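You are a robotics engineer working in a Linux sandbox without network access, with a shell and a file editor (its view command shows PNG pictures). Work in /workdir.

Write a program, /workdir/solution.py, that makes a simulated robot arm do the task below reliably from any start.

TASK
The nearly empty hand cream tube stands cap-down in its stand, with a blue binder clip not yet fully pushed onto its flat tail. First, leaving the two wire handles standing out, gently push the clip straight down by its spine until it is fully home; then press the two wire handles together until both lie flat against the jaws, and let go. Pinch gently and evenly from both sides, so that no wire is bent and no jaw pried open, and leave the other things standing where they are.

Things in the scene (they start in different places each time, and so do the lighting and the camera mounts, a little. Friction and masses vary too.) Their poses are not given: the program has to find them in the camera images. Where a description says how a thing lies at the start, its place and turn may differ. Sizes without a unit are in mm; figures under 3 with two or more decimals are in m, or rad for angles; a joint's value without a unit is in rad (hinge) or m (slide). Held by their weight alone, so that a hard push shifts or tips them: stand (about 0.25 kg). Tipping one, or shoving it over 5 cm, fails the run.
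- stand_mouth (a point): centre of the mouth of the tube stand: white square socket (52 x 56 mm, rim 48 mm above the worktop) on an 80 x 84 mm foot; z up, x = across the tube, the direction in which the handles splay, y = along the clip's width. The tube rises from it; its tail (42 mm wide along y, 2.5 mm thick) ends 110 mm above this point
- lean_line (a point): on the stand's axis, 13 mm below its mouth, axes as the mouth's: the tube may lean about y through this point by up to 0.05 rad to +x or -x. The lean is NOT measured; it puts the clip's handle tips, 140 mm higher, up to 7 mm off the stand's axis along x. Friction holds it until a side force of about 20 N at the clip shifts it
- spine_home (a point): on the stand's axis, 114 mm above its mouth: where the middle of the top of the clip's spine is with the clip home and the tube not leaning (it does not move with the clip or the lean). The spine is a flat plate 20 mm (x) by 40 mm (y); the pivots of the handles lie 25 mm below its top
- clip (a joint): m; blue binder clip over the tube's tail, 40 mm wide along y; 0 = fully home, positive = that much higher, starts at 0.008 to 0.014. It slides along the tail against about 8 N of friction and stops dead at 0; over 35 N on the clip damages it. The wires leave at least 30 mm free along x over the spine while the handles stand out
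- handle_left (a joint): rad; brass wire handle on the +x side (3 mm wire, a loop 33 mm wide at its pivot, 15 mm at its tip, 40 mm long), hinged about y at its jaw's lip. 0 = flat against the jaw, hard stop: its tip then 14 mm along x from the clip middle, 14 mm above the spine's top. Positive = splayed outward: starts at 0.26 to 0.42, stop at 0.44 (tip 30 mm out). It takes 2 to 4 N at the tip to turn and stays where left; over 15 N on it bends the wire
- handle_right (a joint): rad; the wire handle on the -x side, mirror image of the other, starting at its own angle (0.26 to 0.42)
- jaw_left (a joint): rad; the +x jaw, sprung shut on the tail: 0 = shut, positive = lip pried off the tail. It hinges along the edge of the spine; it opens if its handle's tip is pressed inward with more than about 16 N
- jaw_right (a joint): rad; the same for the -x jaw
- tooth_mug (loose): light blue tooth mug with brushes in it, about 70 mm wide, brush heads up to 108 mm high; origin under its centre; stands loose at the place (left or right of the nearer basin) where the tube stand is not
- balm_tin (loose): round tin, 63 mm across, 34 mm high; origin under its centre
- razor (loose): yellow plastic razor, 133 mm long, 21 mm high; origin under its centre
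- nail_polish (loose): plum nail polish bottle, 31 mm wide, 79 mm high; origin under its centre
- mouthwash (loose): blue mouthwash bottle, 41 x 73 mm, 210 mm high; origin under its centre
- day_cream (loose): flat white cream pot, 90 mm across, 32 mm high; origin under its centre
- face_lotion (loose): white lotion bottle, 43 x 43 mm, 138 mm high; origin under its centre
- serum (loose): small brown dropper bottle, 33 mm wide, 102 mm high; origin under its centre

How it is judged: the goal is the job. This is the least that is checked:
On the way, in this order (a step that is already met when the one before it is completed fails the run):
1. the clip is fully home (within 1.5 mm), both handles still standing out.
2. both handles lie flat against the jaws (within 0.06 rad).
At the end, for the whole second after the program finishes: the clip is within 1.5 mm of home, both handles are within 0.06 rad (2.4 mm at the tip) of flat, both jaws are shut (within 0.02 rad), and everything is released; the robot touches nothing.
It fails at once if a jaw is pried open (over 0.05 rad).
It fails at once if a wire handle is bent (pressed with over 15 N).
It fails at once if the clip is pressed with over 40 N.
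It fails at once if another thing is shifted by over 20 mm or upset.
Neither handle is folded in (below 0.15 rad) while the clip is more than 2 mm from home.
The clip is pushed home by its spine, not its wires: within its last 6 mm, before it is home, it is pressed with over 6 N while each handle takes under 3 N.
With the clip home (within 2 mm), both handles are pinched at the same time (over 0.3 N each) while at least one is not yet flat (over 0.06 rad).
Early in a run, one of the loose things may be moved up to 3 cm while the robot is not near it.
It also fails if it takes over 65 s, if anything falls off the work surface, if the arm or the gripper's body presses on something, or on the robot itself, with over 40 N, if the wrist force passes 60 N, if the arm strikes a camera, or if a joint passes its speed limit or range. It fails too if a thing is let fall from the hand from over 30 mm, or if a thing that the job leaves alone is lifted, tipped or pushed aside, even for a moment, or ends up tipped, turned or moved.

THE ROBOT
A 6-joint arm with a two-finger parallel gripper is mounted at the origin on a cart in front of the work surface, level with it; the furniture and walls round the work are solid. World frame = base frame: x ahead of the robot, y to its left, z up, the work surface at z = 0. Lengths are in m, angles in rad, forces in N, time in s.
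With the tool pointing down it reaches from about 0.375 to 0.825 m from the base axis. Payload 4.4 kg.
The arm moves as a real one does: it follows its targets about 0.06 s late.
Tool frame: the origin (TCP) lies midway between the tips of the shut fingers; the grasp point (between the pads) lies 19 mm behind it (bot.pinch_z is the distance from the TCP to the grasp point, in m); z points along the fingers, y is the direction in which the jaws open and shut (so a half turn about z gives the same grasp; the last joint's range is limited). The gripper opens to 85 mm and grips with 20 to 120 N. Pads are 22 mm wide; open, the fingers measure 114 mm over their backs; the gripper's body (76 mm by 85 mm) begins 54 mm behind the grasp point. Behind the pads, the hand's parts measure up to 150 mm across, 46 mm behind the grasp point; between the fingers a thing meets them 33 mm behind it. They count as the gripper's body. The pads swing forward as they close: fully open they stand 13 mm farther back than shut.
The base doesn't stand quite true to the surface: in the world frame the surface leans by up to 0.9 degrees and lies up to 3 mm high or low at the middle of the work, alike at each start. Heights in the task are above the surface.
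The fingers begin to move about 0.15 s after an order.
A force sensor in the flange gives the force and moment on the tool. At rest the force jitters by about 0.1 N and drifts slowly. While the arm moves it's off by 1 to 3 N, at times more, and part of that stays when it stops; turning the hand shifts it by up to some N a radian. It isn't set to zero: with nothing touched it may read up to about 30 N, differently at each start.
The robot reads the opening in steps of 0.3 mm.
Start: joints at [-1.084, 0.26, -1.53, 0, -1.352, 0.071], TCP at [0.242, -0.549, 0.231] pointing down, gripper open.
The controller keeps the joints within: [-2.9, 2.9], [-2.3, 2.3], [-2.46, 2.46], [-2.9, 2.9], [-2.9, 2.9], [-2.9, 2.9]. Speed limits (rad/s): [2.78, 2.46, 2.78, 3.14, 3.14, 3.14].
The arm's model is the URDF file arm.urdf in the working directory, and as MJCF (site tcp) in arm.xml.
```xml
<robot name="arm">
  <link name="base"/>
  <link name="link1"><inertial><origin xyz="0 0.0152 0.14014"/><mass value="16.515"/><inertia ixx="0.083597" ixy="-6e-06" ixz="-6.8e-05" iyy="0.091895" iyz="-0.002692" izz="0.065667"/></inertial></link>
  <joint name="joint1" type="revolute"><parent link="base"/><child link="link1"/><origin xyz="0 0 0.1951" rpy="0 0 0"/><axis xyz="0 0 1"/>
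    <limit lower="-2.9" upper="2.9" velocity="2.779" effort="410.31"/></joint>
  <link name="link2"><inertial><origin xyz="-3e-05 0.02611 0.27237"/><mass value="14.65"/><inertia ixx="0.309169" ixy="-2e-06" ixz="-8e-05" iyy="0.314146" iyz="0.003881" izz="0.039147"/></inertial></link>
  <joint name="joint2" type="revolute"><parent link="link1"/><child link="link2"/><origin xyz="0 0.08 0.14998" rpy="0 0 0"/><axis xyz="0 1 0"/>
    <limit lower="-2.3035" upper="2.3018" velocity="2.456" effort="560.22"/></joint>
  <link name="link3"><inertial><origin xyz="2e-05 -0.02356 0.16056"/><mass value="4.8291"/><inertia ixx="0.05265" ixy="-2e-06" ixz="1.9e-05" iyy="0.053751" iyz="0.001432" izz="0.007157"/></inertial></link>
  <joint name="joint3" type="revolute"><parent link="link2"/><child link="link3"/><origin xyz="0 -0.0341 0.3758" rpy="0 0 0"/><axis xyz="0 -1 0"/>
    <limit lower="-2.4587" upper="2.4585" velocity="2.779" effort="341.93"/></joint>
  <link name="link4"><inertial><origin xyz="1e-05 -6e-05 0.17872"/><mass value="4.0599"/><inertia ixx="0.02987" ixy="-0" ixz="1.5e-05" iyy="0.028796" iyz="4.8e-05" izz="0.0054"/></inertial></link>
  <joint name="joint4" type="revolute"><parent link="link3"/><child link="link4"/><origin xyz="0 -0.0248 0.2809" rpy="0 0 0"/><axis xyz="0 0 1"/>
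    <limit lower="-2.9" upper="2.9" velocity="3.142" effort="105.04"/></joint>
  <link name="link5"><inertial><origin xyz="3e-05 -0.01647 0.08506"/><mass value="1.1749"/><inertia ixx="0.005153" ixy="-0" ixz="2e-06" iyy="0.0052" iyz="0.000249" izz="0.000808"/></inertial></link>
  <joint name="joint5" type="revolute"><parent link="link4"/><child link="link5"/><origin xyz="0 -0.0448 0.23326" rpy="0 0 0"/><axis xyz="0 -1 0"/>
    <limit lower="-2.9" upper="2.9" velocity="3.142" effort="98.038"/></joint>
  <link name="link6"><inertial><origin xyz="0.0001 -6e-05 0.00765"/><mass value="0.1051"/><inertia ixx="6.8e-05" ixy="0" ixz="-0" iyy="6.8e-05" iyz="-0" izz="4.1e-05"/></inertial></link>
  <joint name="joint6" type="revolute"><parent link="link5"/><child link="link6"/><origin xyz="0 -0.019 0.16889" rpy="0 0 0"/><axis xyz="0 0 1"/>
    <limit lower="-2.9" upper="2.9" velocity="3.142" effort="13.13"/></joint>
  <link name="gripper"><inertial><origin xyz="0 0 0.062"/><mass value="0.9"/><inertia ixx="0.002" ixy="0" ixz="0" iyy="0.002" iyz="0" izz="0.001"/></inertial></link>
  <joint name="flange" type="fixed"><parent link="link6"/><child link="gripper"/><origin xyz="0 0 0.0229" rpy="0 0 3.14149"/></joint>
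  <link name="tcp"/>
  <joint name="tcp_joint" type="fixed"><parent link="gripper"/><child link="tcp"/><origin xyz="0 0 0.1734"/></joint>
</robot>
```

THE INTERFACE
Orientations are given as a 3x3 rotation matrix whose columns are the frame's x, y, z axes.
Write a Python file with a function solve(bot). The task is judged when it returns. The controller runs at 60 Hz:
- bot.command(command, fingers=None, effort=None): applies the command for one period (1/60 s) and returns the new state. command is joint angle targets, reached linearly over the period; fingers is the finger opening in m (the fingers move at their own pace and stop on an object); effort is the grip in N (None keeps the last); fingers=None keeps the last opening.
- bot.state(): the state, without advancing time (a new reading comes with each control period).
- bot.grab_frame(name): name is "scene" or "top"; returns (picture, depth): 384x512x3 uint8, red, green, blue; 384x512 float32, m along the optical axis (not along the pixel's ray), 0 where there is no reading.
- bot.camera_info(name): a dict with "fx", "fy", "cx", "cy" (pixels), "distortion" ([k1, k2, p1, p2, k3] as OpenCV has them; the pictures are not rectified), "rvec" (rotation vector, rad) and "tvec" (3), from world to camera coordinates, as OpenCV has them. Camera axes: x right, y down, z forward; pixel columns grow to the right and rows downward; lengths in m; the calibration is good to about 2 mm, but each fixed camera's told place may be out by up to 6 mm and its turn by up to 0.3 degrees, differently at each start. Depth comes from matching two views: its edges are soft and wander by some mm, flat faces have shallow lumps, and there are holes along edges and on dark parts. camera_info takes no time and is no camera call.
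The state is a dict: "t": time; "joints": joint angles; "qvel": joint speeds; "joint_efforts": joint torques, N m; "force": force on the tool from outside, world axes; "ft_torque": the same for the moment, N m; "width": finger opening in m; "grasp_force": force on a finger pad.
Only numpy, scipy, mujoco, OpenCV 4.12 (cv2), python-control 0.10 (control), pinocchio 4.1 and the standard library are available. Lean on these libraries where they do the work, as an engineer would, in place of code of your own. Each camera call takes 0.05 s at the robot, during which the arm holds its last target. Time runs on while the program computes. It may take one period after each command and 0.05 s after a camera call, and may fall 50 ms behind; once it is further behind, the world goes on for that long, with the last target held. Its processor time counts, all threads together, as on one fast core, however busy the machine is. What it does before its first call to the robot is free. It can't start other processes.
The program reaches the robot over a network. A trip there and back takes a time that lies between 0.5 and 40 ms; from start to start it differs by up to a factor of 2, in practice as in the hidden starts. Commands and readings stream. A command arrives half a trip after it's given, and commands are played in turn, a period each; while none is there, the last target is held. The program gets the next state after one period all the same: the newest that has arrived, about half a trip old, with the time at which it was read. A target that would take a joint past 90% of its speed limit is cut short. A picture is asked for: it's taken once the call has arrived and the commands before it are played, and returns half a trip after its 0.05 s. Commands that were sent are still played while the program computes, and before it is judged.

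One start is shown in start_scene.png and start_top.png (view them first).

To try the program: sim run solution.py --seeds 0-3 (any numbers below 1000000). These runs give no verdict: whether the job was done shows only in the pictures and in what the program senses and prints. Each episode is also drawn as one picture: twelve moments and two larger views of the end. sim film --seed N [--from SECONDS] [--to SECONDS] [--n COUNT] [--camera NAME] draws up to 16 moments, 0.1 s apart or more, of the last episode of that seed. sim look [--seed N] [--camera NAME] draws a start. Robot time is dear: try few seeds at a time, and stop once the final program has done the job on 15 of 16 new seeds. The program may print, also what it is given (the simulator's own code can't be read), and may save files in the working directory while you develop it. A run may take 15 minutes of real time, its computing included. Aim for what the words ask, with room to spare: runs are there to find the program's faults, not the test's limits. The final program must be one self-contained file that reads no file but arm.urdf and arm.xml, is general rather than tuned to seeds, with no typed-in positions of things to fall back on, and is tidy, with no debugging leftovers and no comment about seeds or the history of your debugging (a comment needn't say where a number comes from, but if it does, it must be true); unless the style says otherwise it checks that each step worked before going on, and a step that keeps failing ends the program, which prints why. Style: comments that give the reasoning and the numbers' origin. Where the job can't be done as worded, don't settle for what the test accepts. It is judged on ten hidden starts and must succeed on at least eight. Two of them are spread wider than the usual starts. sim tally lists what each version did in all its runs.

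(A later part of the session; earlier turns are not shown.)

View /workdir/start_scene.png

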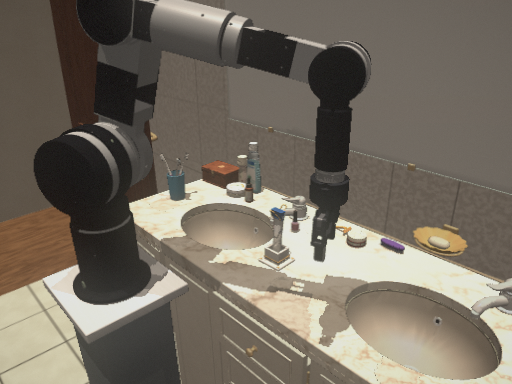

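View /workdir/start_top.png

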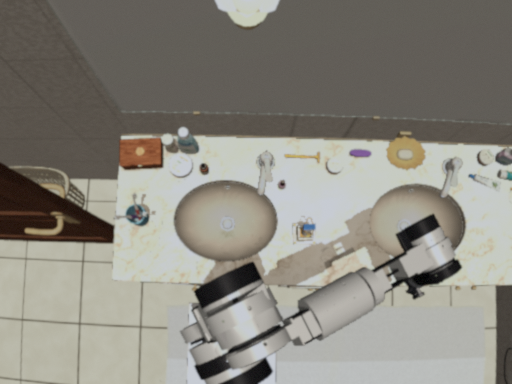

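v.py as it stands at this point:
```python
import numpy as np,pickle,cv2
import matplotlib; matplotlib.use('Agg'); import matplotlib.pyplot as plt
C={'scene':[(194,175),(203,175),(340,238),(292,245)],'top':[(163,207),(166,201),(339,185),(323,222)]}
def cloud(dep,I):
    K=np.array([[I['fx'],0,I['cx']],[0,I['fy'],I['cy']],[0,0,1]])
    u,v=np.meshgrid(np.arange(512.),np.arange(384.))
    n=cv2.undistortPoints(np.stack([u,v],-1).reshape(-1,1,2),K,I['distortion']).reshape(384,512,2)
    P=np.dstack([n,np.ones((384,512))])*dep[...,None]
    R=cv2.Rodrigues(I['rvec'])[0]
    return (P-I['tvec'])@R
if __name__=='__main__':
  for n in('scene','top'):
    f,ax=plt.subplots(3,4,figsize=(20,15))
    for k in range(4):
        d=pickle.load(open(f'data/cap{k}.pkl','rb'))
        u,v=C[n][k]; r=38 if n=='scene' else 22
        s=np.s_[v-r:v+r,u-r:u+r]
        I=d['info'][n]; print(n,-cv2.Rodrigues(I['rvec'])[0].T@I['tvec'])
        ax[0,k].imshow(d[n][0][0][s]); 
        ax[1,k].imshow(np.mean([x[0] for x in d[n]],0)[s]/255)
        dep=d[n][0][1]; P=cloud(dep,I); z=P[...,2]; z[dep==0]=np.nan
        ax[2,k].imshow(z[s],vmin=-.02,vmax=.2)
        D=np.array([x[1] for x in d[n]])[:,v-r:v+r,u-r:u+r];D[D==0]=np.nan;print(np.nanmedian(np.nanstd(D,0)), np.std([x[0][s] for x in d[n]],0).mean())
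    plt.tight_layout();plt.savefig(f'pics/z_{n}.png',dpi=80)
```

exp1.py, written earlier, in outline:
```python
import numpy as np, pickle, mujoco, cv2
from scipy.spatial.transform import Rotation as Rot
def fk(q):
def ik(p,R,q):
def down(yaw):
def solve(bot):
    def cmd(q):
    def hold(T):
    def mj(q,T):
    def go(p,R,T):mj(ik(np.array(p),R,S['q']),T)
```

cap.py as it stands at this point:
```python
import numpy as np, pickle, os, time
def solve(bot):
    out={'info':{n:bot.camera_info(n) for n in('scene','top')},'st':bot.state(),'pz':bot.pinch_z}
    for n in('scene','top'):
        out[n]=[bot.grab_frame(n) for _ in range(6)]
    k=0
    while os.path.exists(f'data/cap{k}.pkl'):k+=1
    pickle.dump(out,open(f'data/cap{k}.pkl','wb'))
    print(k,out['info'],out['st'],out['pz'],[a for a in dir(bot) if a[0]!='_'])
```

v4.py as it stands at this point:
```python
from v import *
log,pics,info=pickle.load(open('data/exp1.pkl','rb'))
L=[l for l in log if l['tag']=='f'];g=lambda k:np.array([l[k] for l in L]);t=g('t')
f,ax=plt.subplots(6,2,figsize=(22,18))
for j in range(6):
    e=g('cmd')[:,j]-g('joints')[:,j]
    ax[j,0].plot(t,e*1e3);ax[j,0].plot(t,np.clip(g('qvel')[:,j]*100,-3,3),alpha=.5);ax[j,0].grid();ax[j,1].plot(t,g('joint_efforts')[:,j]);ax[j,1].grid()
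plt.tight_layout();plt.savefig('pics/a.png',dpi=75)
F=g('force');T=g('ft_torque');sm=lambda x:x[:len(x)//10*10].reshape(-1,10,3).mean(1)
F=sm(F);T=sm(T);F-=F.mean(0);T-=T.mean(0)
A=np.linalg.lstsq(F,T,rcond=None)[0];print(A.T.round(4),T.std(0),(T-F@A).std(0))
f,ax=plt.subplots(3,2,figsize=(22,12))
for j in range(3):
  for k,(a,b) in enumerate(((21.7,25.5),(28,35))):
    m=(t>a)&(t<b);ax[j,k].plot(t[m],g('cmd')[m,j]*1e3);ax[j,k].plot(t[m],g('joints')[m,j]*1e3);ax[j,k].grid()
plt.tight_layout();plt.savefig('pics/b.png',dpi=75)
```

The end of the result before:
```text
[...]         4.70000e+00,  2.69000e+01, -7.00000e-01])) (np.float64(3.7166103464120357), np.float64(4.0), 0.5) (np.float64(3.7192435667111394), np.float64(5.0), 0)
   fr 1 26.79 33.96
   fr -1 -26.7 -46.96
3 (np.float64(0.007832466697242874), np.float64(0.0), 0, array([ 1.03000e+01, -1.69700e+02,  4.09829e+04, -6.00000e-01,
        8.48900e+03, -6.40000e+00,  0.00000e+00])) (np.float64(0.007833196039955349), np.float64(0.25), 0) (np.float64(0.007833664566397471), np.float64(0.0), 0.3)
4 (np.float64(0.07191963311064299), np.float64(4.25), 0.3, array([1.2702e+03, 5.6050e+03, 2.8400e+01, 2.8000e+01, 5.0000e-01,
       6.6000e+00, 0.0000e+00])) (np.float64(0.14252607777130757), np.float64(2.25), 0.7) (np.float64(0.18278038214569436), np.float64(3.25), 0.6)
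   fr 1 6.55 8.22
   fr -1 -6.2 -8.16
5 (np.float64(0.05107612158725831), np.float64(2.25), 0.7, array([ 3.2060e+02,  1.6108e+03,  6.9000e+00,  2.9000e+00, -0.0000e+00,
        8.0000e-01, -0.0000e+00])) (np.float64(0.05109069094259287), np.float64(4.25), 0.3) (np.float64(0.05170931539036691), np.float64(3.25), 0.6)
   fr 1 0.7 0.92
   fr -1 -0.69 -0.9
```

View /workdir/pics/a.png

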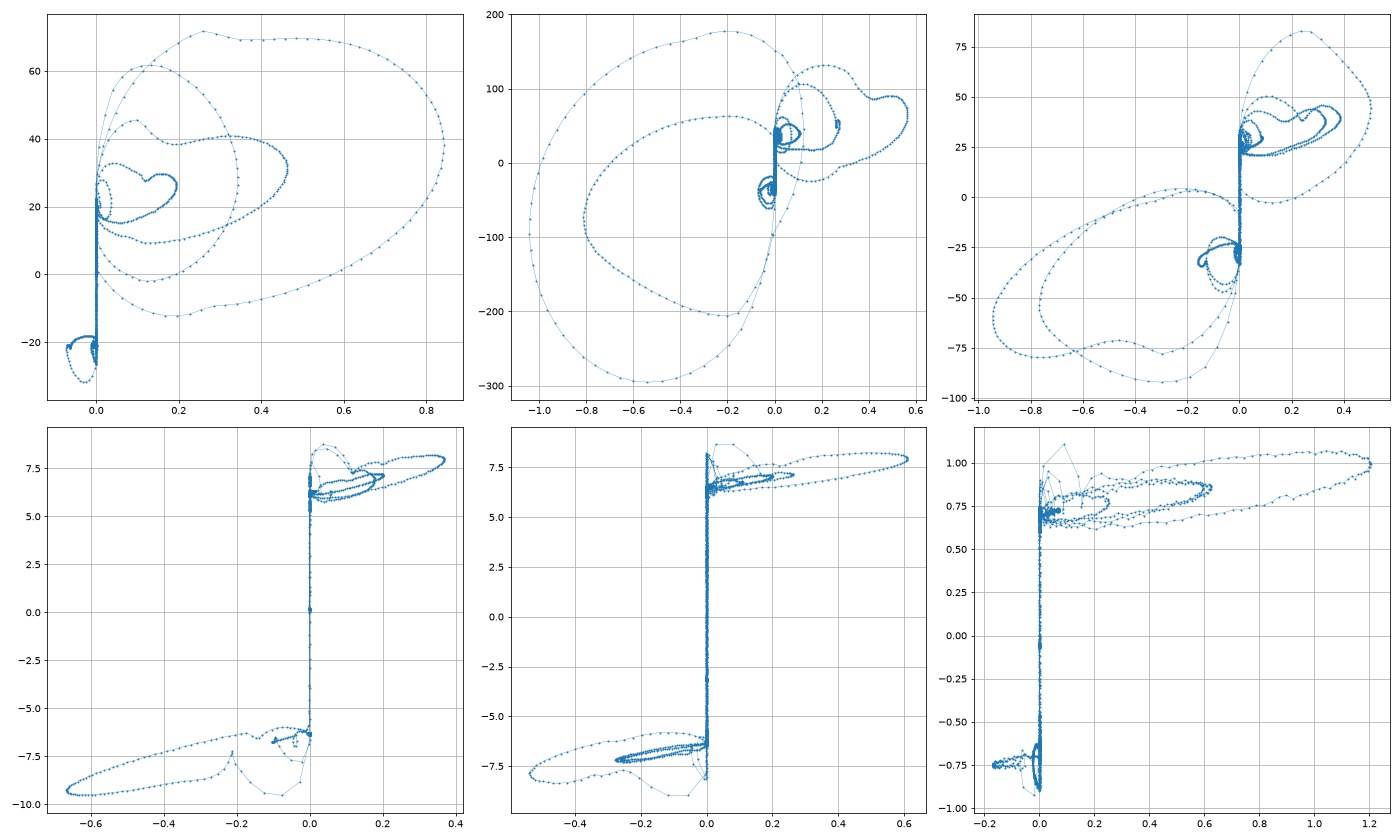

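```bash
cd /workdir; cat > v5.py <<'E'
from v import *
from scipy import ndimage as ndi
f,ax=plt.subplots(3,4,figsize=(20,14))
for k in range(4):
    d=pickle.load(open(f'data/cap{k}.pkl','rb'));im=np.mean([x[0] for x in d['top']],0)
    D=np.array([x[1] for x in d['top']]);dep=np.ma.median(np.ma.masked_equal(D,0),0).filled(0);P=cloud(dep,d['info']['top'])
    m=(dep>0)&(np.abs(P[...,2])<.015);w=np.median(im[m],0);print('white',w)
    n=im/w;b=n[...,2]-n[...,0]
    ax[0,k].imshow(b[110:290,100:400],vmin=-.2,vmax=.6)
    u,v=C['top'][k];s=np.s_[v-18:v+12,u-15:u+15];ax[1,k].imshow(b[s],vmin=-.3,vmax=.6,cmap='turbo');ax[2,k].imshow(n[...,1][s],cmap='gray')
    lab,c=ndi.label(b>.22)
    for i in range(1,c+1):
        mm=lab==i
        if mm.sum()>8:print(mm.sum(),np.median(P[mm&(dep>0)],0).round(3),np.median(n[mm],0).round(2),b[mm].max().round(2),(dep[mm]>0).mean().round(2))
plt.tight_layout();plt.savefig('pics/a.png',dpi=80)
E
python3 v5.py
```

View /workdir/pics/a.png

```text
white [211.         206.5        184.66666667]
32 [ 0.647 -1.075  0.035] [0.3  0.62 0.64] 0.38 1.0
12 [ 0.495 -0.323  0.084] [0.41 0.56 0.65] 0.25 1.0
50 [0.481 0.269 0.169] [0.32 0.45 0.72] 0.44 0.98
26 [ 0.468 -0.271  0.078] [0.48 0.64 0.74] 0.29 0.96
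white [209.         195.83333333 175.83333333]
82 [ 0.67  -0.043  1.145] [1.06 1.15 1.32] 0.27 1.0
91 [ 0.655 -0.087  1.155] [1.06 1.15 1.28] 0.23 0.93
9 [ 0.641 -0.919  0.015] [0.38 0.52 0.68] 0.39 1.0
52 [0.513 0.26  0.163] [0.34 0.5  0.78] 0.49 0.92
33 [ 0.488 -0.312  0.058] [0.4  0.56 0.65] 0.28 0.97
26 [ 0.471 -0.262  0.07 ] [0.44 0.6  0.7 ] 0.31 0.88
white [211.83333333 199.         181.33333333]
100 [ 0.668 -0.045  1.146] [1.03 1.11 1.27] 0.24 1.0
17 [ 0.646 -1.08   0.032] [0.27 0.59 0.63] 0.38 1.0
55 [ 0.55  -0.381  0.15 ] [0.32 0.52 0.82] 0.53 0.96
13 [0.491 0.27  0.056] [0.44 0.62 0.71] 0.29 1.0
white [200.66666667 195.33333333 169.83333333]
176 [ 0.649 -0.002  1.137] [1.01 1.07 1.24] 0.26 1.0
20 [ 0.635 -0.074  1.147] [1.01 1.07 1.23] 0.23 1.0
16 [ 0.62  -0.035  1.156] [1.01 1.07 1.24] 0.24 1.0
32 [ 0.638 -1.071  0.023] [0.3  0.62 0.64] 0.38 1.0
9 [ 0.637 -0.906  0.012] [0.38 0.52 0.69] 0.4 1.0
18 [0.502 0.345 0.08 ] [0.48 0.62 0.72] 0.28 1.0
56 [ 0.395 -0.325  0.16 ] [0.34 0.51 0.8 ] 0.49 0.96
```

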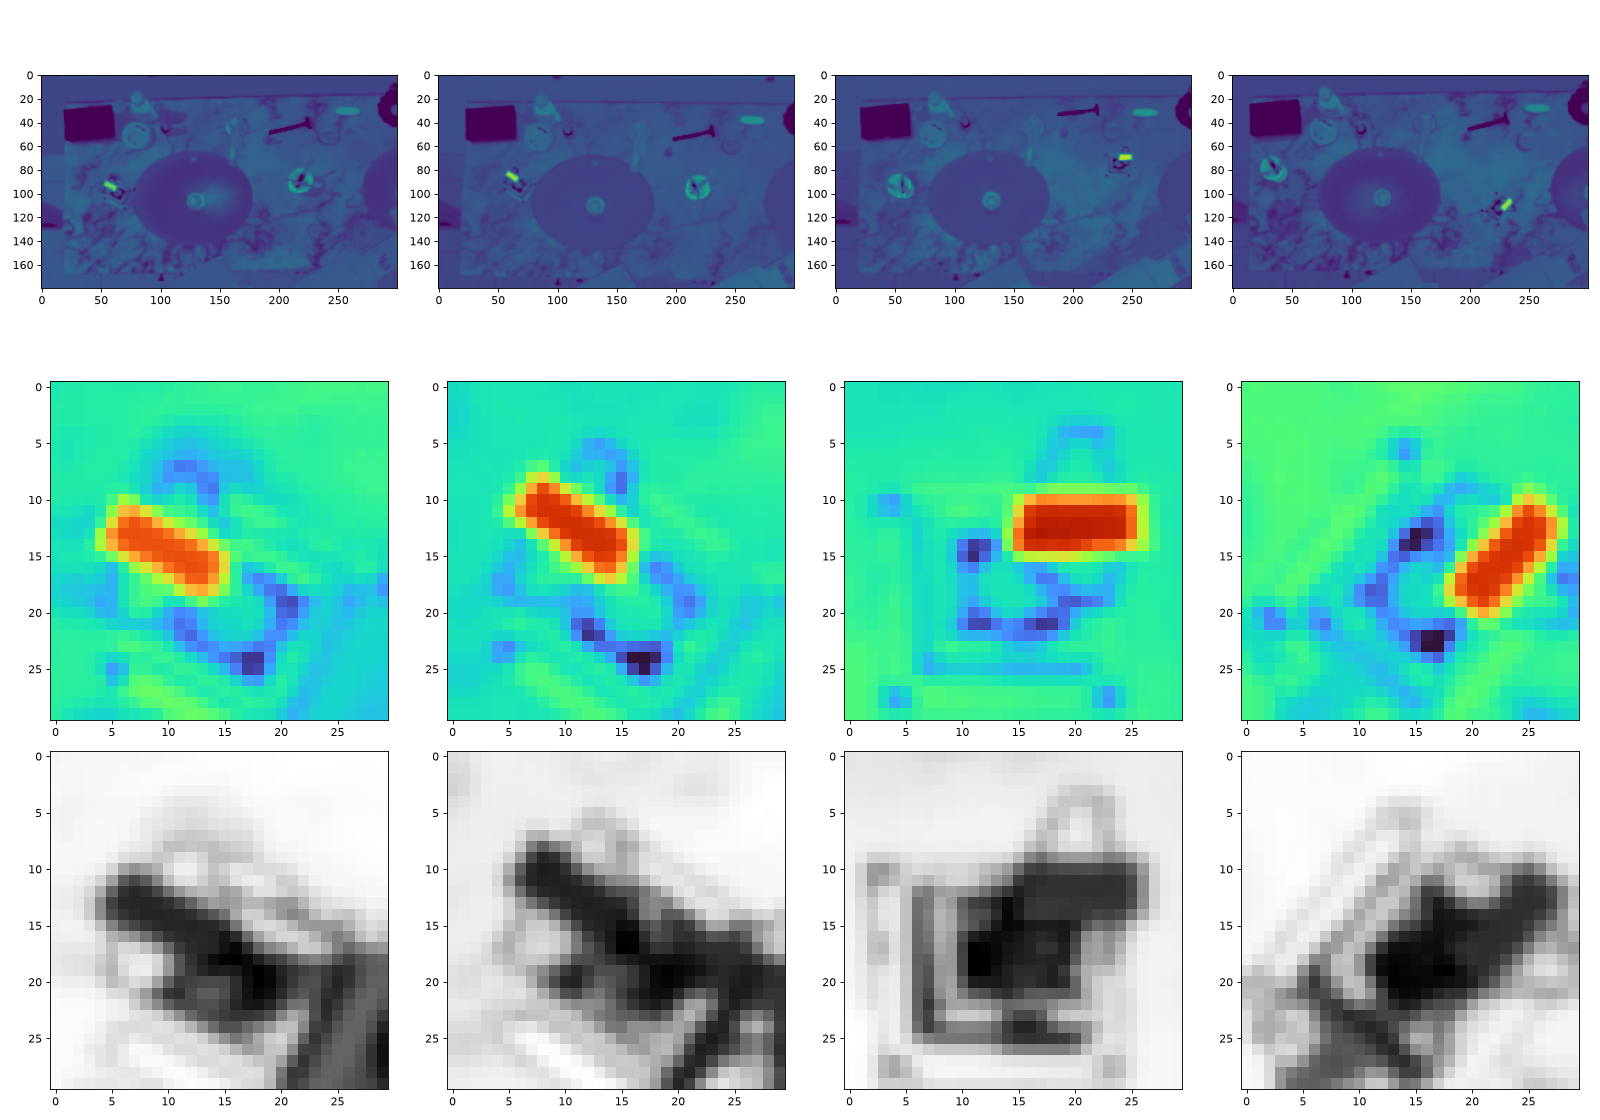

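```bash
cd /workdir; cat > core.py <<'E'
import cv2
import mujoco
import numpy as np
from scipy import ndimage, optimize, special
from scipy.interpolate import CubicSpline
from scipy.spatial.transform import Rotation, Slerp

DT = 1 / 60
UP = np.array([0.0, 0.0, 1.0])
SPINE_SIZE = np.array([0.020, 0.040])
SPINE_HOME_Z = 0.048 + 0.114
SPINE_START_Z = SPINE_HOME_Z + 0.011
JOINT_RANGE = np.array([2.9, 2.3, 2.46, 2.9, 2.9, 2.9])
JOINT_SPEED = np.array([2.78, 2.46, 2.78, 3.14, 3.14, 3.14])
SERVO_KP = np.array([5500, 7400, 4600, 1270, 1270, 330.0])
SERVO_KI_PER_KP = 4.2
SERVO_KD_PER_KP = np.array([0.08, 0.08, 0.08, 0.025, 0.025, 0.025])
JOINT_FRICTION = np.array([21, 33.5, 26.7, 6.3, 6.4, 0.7])
JOINT_INERTIA = np.array([22, 65, 20.6, 1.1, 0.76, 0.09])

class Abort(Exception):
    pass

def unit(v):
    return v / np.linalg.norm(v)

def frame(y, z):
    return np.column_stack([np.cross(y, z), y, z])

def smoothstep(s):
    return s ** 3 * (10 - 15 * s + 6 * s * s)

class Arm:
    def __init__(self, bot):
        self.model = mujoco.MjModel.from_xml_path("arm.xml")
        self.data = mujoco.MjData(self.model)
        self.bot = bot
        self.state = bot.state()
        self.q = self.state["joints"].copy()
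        self.dq = np.zeros(6)
        self.opening = 0.085
        self.lead = np.zeros(6)
        self.read_friction()

    def fk(self, q):
        self.data.qpos[:] = q
        mujoco.mj_kinematics(self.model, self.data)
        return self.data.site_xpos[0].copy(), self.data.site_xmat[0].reshape(3, 3).copy()

    def pose(self):
        return self.fk(self.state["joints"])

    def ik(self, p, R, q):
        q, jac = q.copy(), np.zeros((6, 6))
        for _ in range(30):
            p_now, R_now = self.fk(q)
            turn = R @ R_now.T
            error = np.r_[p - p_now, np.cross(R_now.T, R.T).sum(0) / 2]
            if np.abs(error).max() < 1e-8:
                return q
            mujoco.mj_comPos(self.model, self.data)
            mujoco.mj_jacSite(self.model, self.data, jac[:3], jac[3:], 0)
            q += np.linalg.solve(jac.T @ jac + 1e-8 * np.eye(6), jac.T @ error)
        raise Abort(f"the arm cannot reach {p.round(3)}")

    def read_friction(self):
        self.data.qpos[:] = self.state["joints"]
        mujoco.mj_forward(self.model, self.data)
        torque = self.state["joint_efforts"] - self.data.qfrc_bias
        self.wound = torque / SERVO_KP - (self.q + self.lead - self.state["joints"])
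        self.friction = np.clip(self.wound * SERVO_KP, -JOINT_FRICTION, JOINT_FRICTION)

    def step(self, q):
        dq = (q - self.q) / DT
        moving = np.abs(dq) > 1e-4
        self.friction[moving] = (np.sign(dq) * JOINT_FRICTION)[moving]
        wanted = (self.friction + JOINT_INERTIA * (dq - self.dq) / DT) / SERVO_KP
        self.lead += (wanted - self.wound - self.lead) * DT / SERVO_KD_PER_KP
        self.wound += SERVO_KI_PER_KP * self.lead * DT
        self.q, self.dq = q, dq
        self.state = self.bot.command(q + self.lead, fingers=self.opening, effort=20)
        return self.state

    def hold(self, seconds):
        return [self.step(self.q) for _ in range(round(seconds / DT))]

    def path(self, p, R):
        p0, R0 = self.fk(self.q)
        s = np.linspace(0, 1, 25)
        ends = [(np.hypot(*v[:2]), np.arctan2(v[1], v[0]), v[2]) for v in (p0, p)]
        turns = Slerp([0, 1], Rotation.from_matrix([R0, R]))(s).as_matrix()
        joints = [self.q]
        for (radius, bearing, z), turn in zip(np.linspace(*ends, len(s))[1:], turns[1:]):
            joints.append(self.ik(np.array([radius * np.cos(bearing), radius * np.sin(bearing), z]), turn, joints[-1]))
        return np.array(joints)

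    def move(self, p, R, seconds):
        joints = self.path(p, R)
        if (np.abs(joints) > JOINT_RANGE - 0.03).any():
            raise Abort("range")
        curve = CubicSpline(np.linspace(0, 1, len(joints)), joints)
        s = smoothstep(np.linspace(0, 1, 51))
        seconds = max(seconds, (np.abs(np.diff(curve(s), axis=0)) * 50 / (0.5 * JOINT_SPEED)).max())
        self.read_friction()
        for q in curve(smoothstep(np.linspace(0, 1, round(seconds / DT) + 1)[1:])):
            self.step(q)

    def nearer(self, R):
        return R if R[:, 1] @ self.fk(self.q)[1][:, 1] >= 0 else R * [-1, -1, 1]

class Camera:
    def __init__(self, bot, name):
        self.bot, self.name = bot, name
        info = bot.camera_info(name)
        self.K = np.array([[info["fx"], 0, info["cx"]], [0, info["fy"], info["cy"]], [0, 0, 1]])
        self.distortion = np.asarray(info["distortion"], float)
        self.rvec, self.tvec = np.asarray(info["rvec"], float), np.asarray(info["tvec"], float)
        self.R = cv2.Rodrigues(self.rvec)[0]
        self.centre = -self.R.T @ self.tvec

    def grab(self):
        picture, depth = self.bot.grab_frame(self.name)
        return picture.astype(np.float32), depth

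    def project(self, points):
        return cv2.projectPoints(np.reshape(points, (-1, 3)), self.rvec, self.tvec, self.K, self.distortion)[0][:, 0]

    def rays(self, u, v):
        pixels = np.column_stack([u, v]).astype(float)[:, None]
        xy = cv2.undistortPoints(pixels, self.K, self.distortion)[:, 0]
        return np.column_stack([xy, np.ones(len(xy))]) @ self.R

    def points(self, u, v, depth):
        return self.centre + self.rays(u, v) * depth[:, None]

    def on_level(self, u, v, z):
        rays = self.rays(u, v)
        return self.centre + rays * (z - self.centre[2]) / rays[:, 2:]

def fit_spine(camera, blueness, u0, v0):
    v, u = np.mgrid[v0 - 9:v0 + 10, u0 - 9:u0 + 10].reshape(2, -1)
    xy = camera.on_level(u, v, SPINE_START_Z)[:, :2] * 1000
    seen = np.maximum(blueness[v, u], 0)
    core = xy[seen > 0.6 * seen.max()]
    across = np.linalg.eigh(np.cov(core.T))[1][:, 0]
    def misfit(params):
        x, y, yaw, width, length, blur, level, floor = params
        c, s = np.cos(yaw), np.sin(yaw)
        local = (xy - [x, y]) @ [[c, -s], [s, c]]
        half = np.array([width, length]) / 2
        cover = (special.ndtr((local + half) / blur) - special.ndtr((local - half) / blur)).prod(1)
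        return floor + level * cover - seen
    fit = optimize.least_squares(misfit, [*core.mean(0), np.arctan2(across[1], across[0]), 20, 40, 2.5, seen.max(), 0],
                                 x_scale=[1, 1, 0.05, 1, 1, 1, 0.05, 0.05], loss="soft_l1", f_scale=0.04, max_nfev=30)
    return fit.x, np.sqrt(np.mean(fit.fun**2))

def find_clip(camera):
    picture, depth = camera.grab()
    v, u = np.mgrid[:depth.shape[0]:6, :depth.shape[1]:6].reshape(2, -1)
    worktop = np.abs(camera.points(u, v, depth[v, u])[:, 2]) < 0.02
    balanced = picture / np.median(picture[v[worktop], u[worktop]], axis=0)
    blueness = balanced[..., 2] - balanced[..., 0]
    count, labels, stats, centres = cv2.connectedComponentsWithStats((blueness > 0.22).astype(np.uint8))
    out=[]
    for i in range(1, count):
        if not 20 <= stats[i, cv2.CC_STAT_AREA] <= 120: continue
        v, u = np.nonzero((labels == i) & (depth > 0))
        if len(u)<3: continue
        z = np.percentile(camera.points(u, v, depth[v, u])[:, 2],75)
        if abs(z-SPINE_START_Z)>.04: continue
        out.append((z,*fit_spine(camera, blueness, *centres[i].round().astype(int))))
    return out

def show_pose(camera, spine, side, gap=0.09):
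    p = spine + [0, -side * gap, 0.05]
    ray = unit(p - camera.centre)
    y = unit(np.cross(ray, [0, side, 0]))
    z = Rotation.from_rotvec(y * np.radians(62)).apply(ray)
    return p, frame(y, z)
E
cat > t1.py <<'E'
from core import *
import pickle,time
np.set_printoptions(precision=3,suppress=True,linewidth=150)
class B:
    def __init__(s,d):s.d=d;s.i=0
    def camera_info(s,n):return s.d['info'][n]
    def grab_frame(s,n):s.i+=1;return s.d[n][s.i%6]
    def state(s):return s.d['st']
    def command(s,q,**k):return s.d['st']
for k in range(4):
    b=B(pickle.load(open(f'data/cap{k}.pkl','rb')));c=Camera(b,'top')
    for i in range(2):t=time.time();r=find_clip(c);print(k,r,time.time()-t)
for x in(.36,.5,.62):
  for y in(-.45,-.22,.24,.38):
    a=Arm(b);p,R=a.pose();a.move(p+[0,0,.12],R,1);p,R=show_pose(c,np.array([x,y,.173]),np.sign(y));R=a.nearer(R)
    try:
        J=a.path(p+[0,0,.08],R);print(x,y,J[-1],np.abs(J).max(0),np.abs(J[:,4]).min(),p-.365*R[:,2])
    except Abort as e:print(x,y,e)
E
python3 t1.py
```

```text
0 [(np.float64(0.17705060249420185), array([480.383, 267.35 ,   2.644,  15.681,  38.928,   2.523,   0.429,   0.009]), np.float64(0.017322466212096037))] 0.02592325210571289
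0 [(np.float64(0.17779113893278264), array([480.368, 267.33 ,   2.645,  15.637,  38.8  ,   2.492,   0.427,   0.007]), np.float64(0.015547329223153335))] 0.019687652587890625
1 [(np.float64(0.1696207231831357), array([511.963, 259.78 ,   2.554,  15.752,  38.591,   2.599,   0.483,   0.008]), np.float64(0.01686375407776422))] 0.020572900772094727
1 [(np.float64(0.16960806976784604), array([511.944, 259.77 ,   2.553,  15.686,  38.573,   2.608,   0.486,   0.008]), np.float64(0.017227533580579775))] 0.019361257553100586
2 [(np.float64(0.16161810503344776), array([ 546.614, -378.684,   -3.109,   17.077,   38.246,    2.524,    0.516,    0.011]), np.float64(0.019700697375976607))] 0.02152419090270996
2 [(np.float64(0.16048732390007403), array([ 546.618, -378.701,   -3.109,   17.058,   38.206,    2.519,    0.515,    0.011]), np.float64(0.019776592847834954))] 0.021201610565185547
3 [(np.float64(0.16780118392723986), array([ 394.532, -324.828,   -2.312,   16.163,   37.944,    2.509,    0.469,    0.014]), np.float64(0.021328565134920114))] 0.019229650497436523
3 [(np.float64(0.16926269850722464), array([ 394.531, -324.813,   -2.312,   16.169,   37.984,    2.491,    0.468,    0.014]), np.float64(0.021060400608333984))] 0.016287803649902344
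0.36 -0.45 [-0.063 -0.191 -2.499 -1.393 -1.3    2.35 ] [1.084 0.455 2.503 1.393 1.581 2.35 ] 0.9394511002547435 [ 0.351 -0.013  0.335]
0.36 -0.22 [ 0.566 -0.128 -2.316 -0.901 -1.692  2.438] [1.084 0.467 2.35  0.913 1.692 2.438] 1.1718694431283283 [0.348 0.199 0.381]
0.36 0.24 [-0.473 -0.08  -2.136  1.038 -1.764  0.87 ] [1.084 0.329 2.136 1.038 1.865 0.891] 1.5808682124674893 [ 0.35  -0.192  0.351]
0.36 0.38 [-0.175 -0.144 -2.249  1.255 -1.558  0.938] [1.084 0.391 2.249 1.255 1.863 0.989] 1.5581118132466598 [ 0.352 -0.061  0.323]
0.5 -0.45 [-0.048  0.163 -2.151 -1.403 -1.291  2.442] [1.084 0.227 2.214 1.403 1.581 2.442] 0.9042807287528428 [ 0.482 -0.013  0.334]
0.5 -0.22 [ 0.421  0.174 -2.019 -1.016 -1.569  2.448] [1.084 0.251 2.132 1.016 1.581 2.448] 1.1027470384165434 [0.475 0.199 0.38 ]
0.5 0.24 [-0.367  0.22  -1.814  1.114 -1.668  0.858] [1.084 0.462 1.814 1.114 1.898 0.884] 1.5808682124674893 [ 0.479 -0.191  0.35 ]
0.5 0.38 [-0.132  0.197 -1.899  1.289 -1.506  0.877] [1.084 0.518 1.899 1.289 1.902 0.955] 1.5056689537424781 [ 0.484 -0.061  0.323]
0.62 -0.45 [-0.038  0.424 -1.826 -1.395 -1.294  2.449] [1.084 0.424 2.001 1.395 1.581 2.449] 0.8793479946703431 [ 0.594 -0.013  0.334]
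0.62 -0.22 [ 0.343  0.421 -1.72  -1.081 -1.518  2.434] [1.084 0.421 1.954 1.081 1.581 2.434] 1.04998937620445 [0.584 0.199 0.378]
0.62 0.24 [-0.306  0.465 -1.5    1.161 -1.627  0.88 ] [1.084 0.623 1.5   1.161 1.94  0.908] 1.5808682124674893 [ 0.591 -0.191  0.349]
0.62 0.38 [-0.108  0.454 -1.571  1.304 -1.488  0.884] [1.084 0.671 1.571 1.304 1.949 0.964] 1.4883168076237383 [ 0.597 -0.06   0.322]
```

```bash
cd /workdir; cat > rec.txt <<'E'

import pickle, os
class Rec:
    def __init__(s,bot):s.b=bot;s.log=[];s.pics=[];s.tag='';s.pinch_z=bot.pinch_z;s.arm=None
    def state(s):return s.b.state()
    def camera_info(s,n):return s.b.camera_info(n)
    def grab_frame(s,n):
        r=s.b.grab_frame(n);s.pics.append((s.tag,n,s.b.state(),r));return r
    def command(s,q,fingers=None,effort=None):
        r=s.b.command(q,fingers=fingers,effort=effort);s.log.append(dict(r,cmd=np.array(q),wc=fingers,tag=s.tag,ref=s.arm.q.copy() if s.arm else q));return r
    def save(s,name):
        k=0
        while 1:
            try:f=open(f'data/{name}_{k}.pkl','xb');break
            except FileExistsError:k+=1
        pickle.dump((s.log,s.pics,{n:s.b.camera_info(n) for n in('scene','top')}),f);f.close();print('saved',name,k)
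E
cat core.py rec.txt > exp2.py; cat >> exp2.py <<'E'
def solve(bot):
    bot=Rec(bot);a=Arm(bot);bot.arm=a;c=Camera(bot,'top')
    try:
        r=find_clip(c);print(r);sp=np.r_[r[0][1][:2]/1000,.173];side=np.sign(sp[1]);sp[0]=max(sp[0],.45)
        a.opening=0
        p,R=a.pose();a.move(p+[0,0,.1],R,.8)
        p,R=show_pose(c,sp,side);R=a.nearer(R);a.move(p+[0,0,.1],R,2.5)
        bot.tag='show'
        for d in([0,0,0],[.04,0,0],[0,-side*.04,0]):
            p,R=show_pose(c,sp+d,side);a.move(p,a.nearer(R),1.);a.hold(.3);c.grab()
        p,R=show_pose(c,np.array([.5,-.03,.22]),-1,0);a.move(p,a.nearer(R),3 if side>0 else 1.5);a.hold(.3);c.grab()
        p,R=show_pose(c,np.array([.5,-.03,.22]),1,0);a.move(p,a.nearer(R),3);a.hold(.3);c.grab()
        if side<0:
            p=np.array([.5,0,.28]);R=a.nearer(frame(np.array([1.,0,0]),-UP));a.move(p,R,1.5);bot.tag='f';a.hold(.3)
            for d,T in(([0,0,-.03],1),([0,0,.02],1),([.001,0,0],.3),([-.001,0,0],.3),([.006,0,0],2),([0,-.006,0],2),([0,.005,0],.6)):
                p=p+d;a.move(p,R,T);a.hold(.3)
    finally:bot.save('e2')
E
sim run exp2.py --seeds 4-6; cat > v6.py <<'E'
from v import *
from core import *
import glob
class B:
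    def __init__(s,i):s.i=i
    def camera_info(s,n):return s.i[n]
from exp1 import fk
fs=sorted(glob.glob('data/e2_*'))
f,ax=plt.subplots(len(fs),5,figsize=(22,4.4*len(fs)));LL=None
for k,fn in enumerate(fs):
    log,pics,info=pickle.load(open(fn,'rb'));c=Camera(B(info),'top')
    for a,(tag,n,s,(im,dep)) in zip(ax[k],pics[1:]):
        p,R=fk(s['joints']);Y,Z=np.meshgrid(np.arange(-70,70.1,.5),np.arange(-100,40.1,.5))
        uv=c.project(p+Y[...,None]*R[:,1]/1e3+Z[...,None]*R[:,2]/1e3).reshape(*Y.shape,2).astype('f')
        a.imshow(cv2.remap(im,uv,None,cv2.INTER_CUBIC),extent=(-70,70,40,-100));a.plot(0,0,'r+')
    if any(l['tag']=='f' for l in log):LL=log
plt.tight_layout();plt.savefig('pics/a.png',dpi=80)
if LL:
    g=lambda k:np.array([l[k] for l in LL]);t=g('t');P=np.array([fk(q)[0] for q in g('joints')]);Cc=np.array([fk(q)[0] for q in g('ref')])
    f,ax=plt.subplots(3,1,figsize=(20,14));ax[0].plot(t[4:],1e3*(P[4:]-Cc[:-4]));m=g('tag')=='f';ax[1].plot(t[m],1e3*(P[m]-Cc[m][-1]));ax[1].plot(t[m],1e3*(Cc[m]-Cc[m][-1]),':');ax[1].set_ylim(-12,12)
    ax[2].plot(t[4:][m[4:]],1e3*(g('joints')[4:]-g('ref')[:-4])[m[4:]])
    for a in ax:a.grid()
    plt.tight_layout();plt.savefig('pics/b.png',dpi=75)
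E
python3 v6.py
```

View /workdir/pics/a.png

View /workdir/pics/b.png

```text
seed 4: ran (16.09 s, 0.15 s of it while the program computed)
  peaks (forces smoothed over 0.04 s; joint_speed as a share of its limit): {'wrist_N': 1.13, 'joint_speed': 0.5}
  printed:
    [(np.float64(0.1641234207525184), array([5.21213682e+02, 2.82768366e+02, 2.60469016e+00, 1.57366076e+01,
           3.90839405e+01, 2.30132656e+00, 4.29438615e-01, 9.68188730e-04]), np.float64(0.010763250130396786))]
    saved e2 0
seed 5: ran (26.54 s, 0.06 s of it while the program computed)
  peaks (forces smoothed over 0.04 s; joint_speed as a share of its limit): {'wrist_N': 0.98, 'joint_speed': 0.5}
  printed:
    [(np.float64(0.1633542306634903), array([ 3.68127635e+02, -2.75160041e+02,  2.68572574e+00,  1.69159030e+01,
            3.68260783e+01,  2.23243039e+00,  4.30817953e-01,  1.16508900e-02]), np.float64(0.024451360623283805))]
    saved e2 2
seed 6: ran (16.06 s, 0.12 s of it while the program computed)
  peaks (forces smoothed over 0.04 s; joint_speed as a share of its limit): {'wrist_N': 1.09, 'joint_speed': 0.5}
  printed:
    [(np.float64(0.16408227631685923), array([5.51976897e+02, 2.78547760e+02, 2.64459611e+00, 1.57878402e+01,
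           3.87242236e+01, 2.28911030e+00, 3.23487387e-01, 1.26471255e-03]), np.float64(0.009290648849334223))]
    saved e2 1
seed 4 drawn, picture: /workdir/pics/film_8_4.png
seed 5 drawn, picture: /workdir/pics/film_8_5.png
seed 6 drawn, picture: /workdir/pics/film_8_6.png
3 run
```

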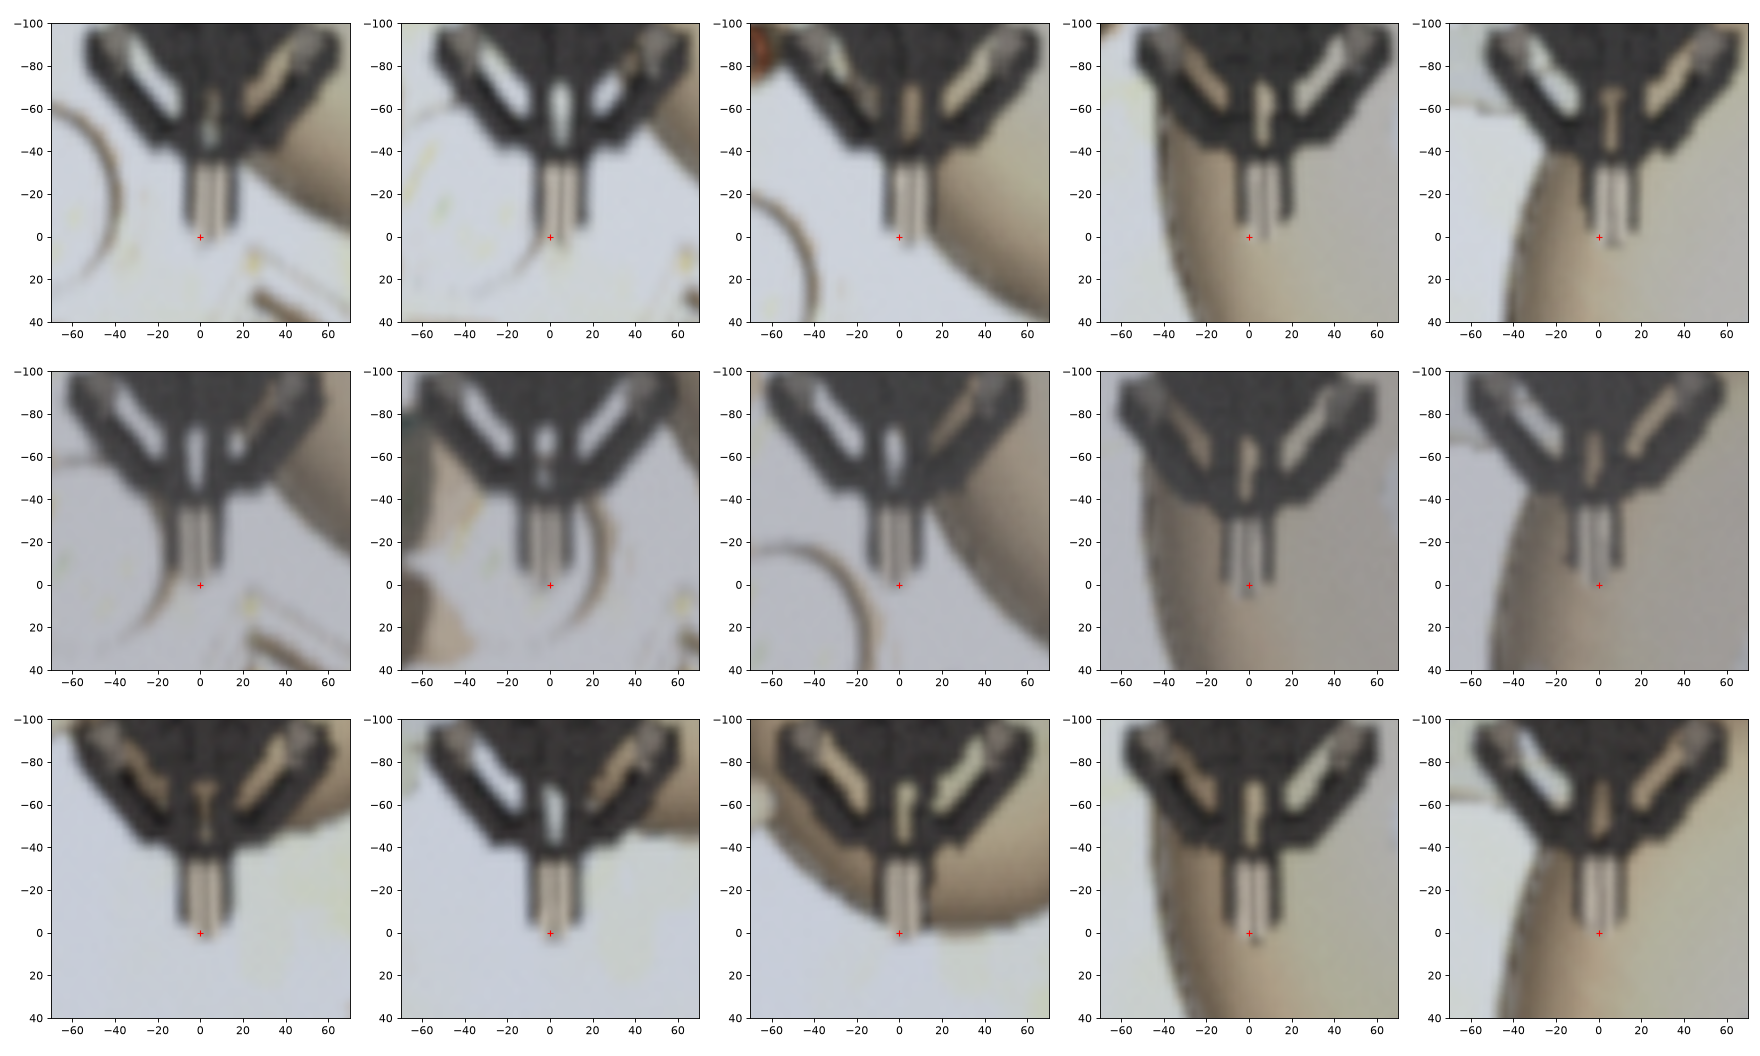

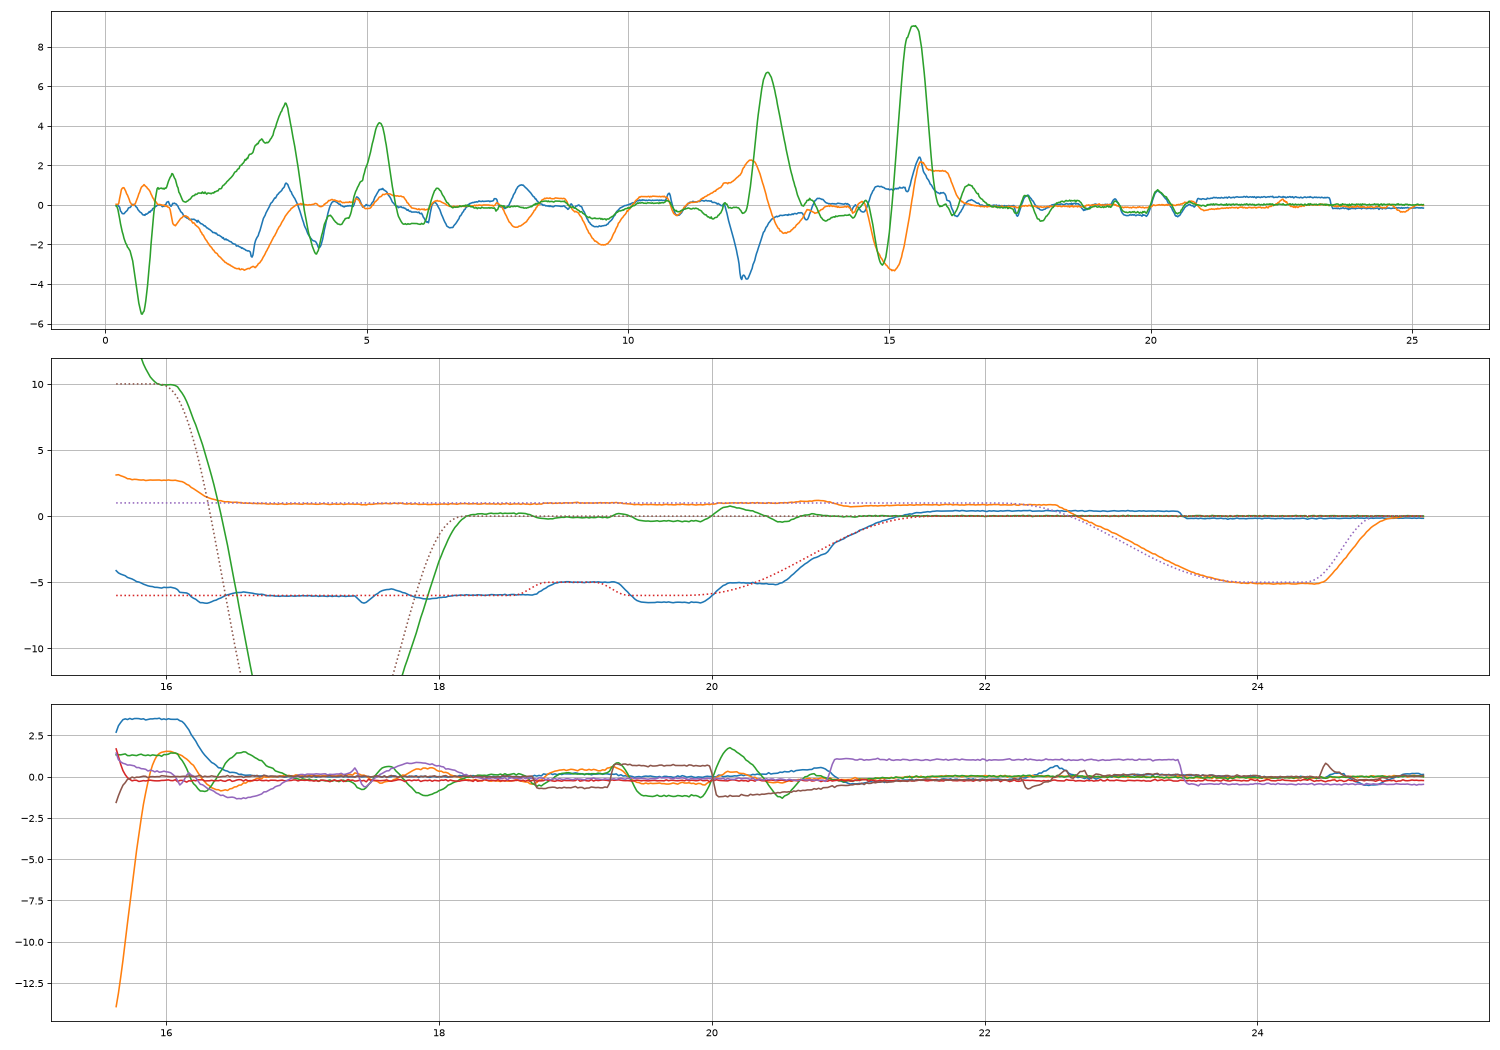

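```bash
cd /workdir; cat > hand.txt <<'E'

HAND_HALF = [(0, -95), (57, -95), (56, -80), (25, -42), (13, -39), (13, -5), (8, -5), (8, -35), (0, -35)]
HAND_GAPS = [[(0, -70), (3.5, -70), (3.5, -43), (0, -43)], [(15, -54), (20, -54), (41, -79), (33, -85), (15, -63)]]

def edges(image):
    image = cv2.GaussianBlur(image, (0, 0), 2)
    return np.dstack([cv2.Sobel(image, cv2.CV_32F, 1, 0), cv2.Sobel(image, cv2.CV_32F, 0, 1)])

def hand_template():
    mask = np.ones((2 * 95 + 1, 2 * 120 + 1), np.float32)
    for polygon, shade in [(HAND_HALF, 0)] + [(gap, 1) for gap in HAND_GAPS]:
        for side in (1, -1):
            cv2.fillPoly(mask, [np.int32((np.array(polygon) * [side, 1] + [60, 95]) * 2)], shade)
    return edges(cv2.GaussianBlur(mask, (0, 0), 4))[20:]

def rect(camera, picture, p, R):
    z, y = np.mgrid[-110:25.1:0.5, -85:85.1:0.5] / 1000
    c = camera.project(p + np.array([[a,b] for b in np.linspace(-.11,.025,10) for a in np.linspace(-.085,.085,10)]) @ R[:,1:].T)
    uv = camera.project(p + y[..., None] * R[:, 1] + z[..., None] * R[:, 2]).reshape(*y.shape, 2)
    return cv2.remap(picture.mean(2), uv.astype(np.float32), None, cv2.INTER_CUBIC)
E
cat core.py hand.txt > c2.py; cat > v7.py <<'E'
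from v import *
from c2 import *
import glob
from exp1 import fk
np.set_printoptions(precision=1,suppress=True)
class B:
    def __init__(s,i):s.i=i
    def camera_info(s,n):return s.i[n]
T=hand_template();A=[]
for name,fun in(('lin',lambda x:x),('sqrt',np.sqrt),('log',np.log)):
  print(name)
  for fn in sorted(glob.glob('data/e2_*')):
    log,pics,info=pickle.load(open(fn,'rb'));c=Camera(B(info),'top');o=[]
    for (tag,n,s,(im,dep)) in pics[1:]:
        p,R=fk(s['joints']);I=rect(c,im.astype('f'),p,R)
        S=cv2.matchTemplate(edges(fun(I)),T,cv2.TM_CCORR_NORMED);_,sc,_,(u,v)=cv2.minMaxLoc(S)
        d=(u/2-25)*R[:,1]+(v/2-25)*R[:,2];ray=unit(p-c.centre);d=d-ray*d[2]/ray[2];o.append(f'{d[:2]} {sc:.2f}')
        if name=='lin':A.append(I[v:v+T.shape[0],u:u+T.shape[1]])
    print(*o,sep='   ')
plt.figure(figsize=(14,11));plt.imshow(np.mean(A,0),extent=(-60,60,0,-85),cmap='gray');plt.contour(np.linspace(-60,60,241),np.linspace(-85,0,171),np.mean(A,0),[105],colors='y')
for P in [HAND_HALF]+HAND_GAPS:
    P=np.array(P+P[:1]);plt.plot(*P.T,'r');plt.plot(-P[:,0],P[:,1],'r')
plt.savefig('pics/a.png',dpi=70)
E
python3 v7.py
```

View /workdir/pics/a.png

```text
lin
[-5.1 -0.6] 0.65   [-5.1 -1. ] 0.74   [-5.6 -0.1] 0.71   [-6.6  1.3] 0.68   [-6.1  0.4] 0.68
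[ 2.5 -3.1] 0.68   [ 2.  -3.5] 0.70   [ 2.  -3.1] 0.66   [ 1.  -2.6] 0.63   [ 2.  -3.1] 0.65
[-2.  0.] 0.65   [-2.5  0. ] 0.72   [-2.   0.9] 0.66   [-1.5 -0.4] 0.66   [-0.5 -1.3] 0.68
sqrt
[-5.1 -0.6] 0.70   [-5.1 -1.5] 0.75   [-5.6 -0.6] 0.75   [-6.6  1.7] 0.72   [-6.1  0.4] 0.72
[ 2.5 -3.1] 0.72   [ 2.  -3.1] 0.72   [ 2.  -3.1] 0.69   [ 1.  -2.2] 0.66   [ 2.  -3.1] 0.68
[-2.   0.5] 0.68   [-2.  0.] 0.74   [-2.   0.9] 0.70   [-1.5 -0. ] 0.69   [-0.5 -1.3] 0.72
log
[-5.1 -1. ] 0.73   [-5.1 -1.5] 0.75   [-5.6 -1. ] 0.77   [-6.6  1.7] 0.74   [-6.1  0.4] 0.74
[ 2.5 -3.1] 0.74   [ 2.  -3.1] 0.74   [ 2.  -3.1] 0.71   [ 1.  -2.2] 0.69   [ 2.5 -3.1] 0.71
[-2.   0.9] 0.70   [-2.   0.5] 0.75   [-2.   0.9] 0.72   [-1.5 -0. ] 0.71   [-0.5 -1.3] 0.74
```

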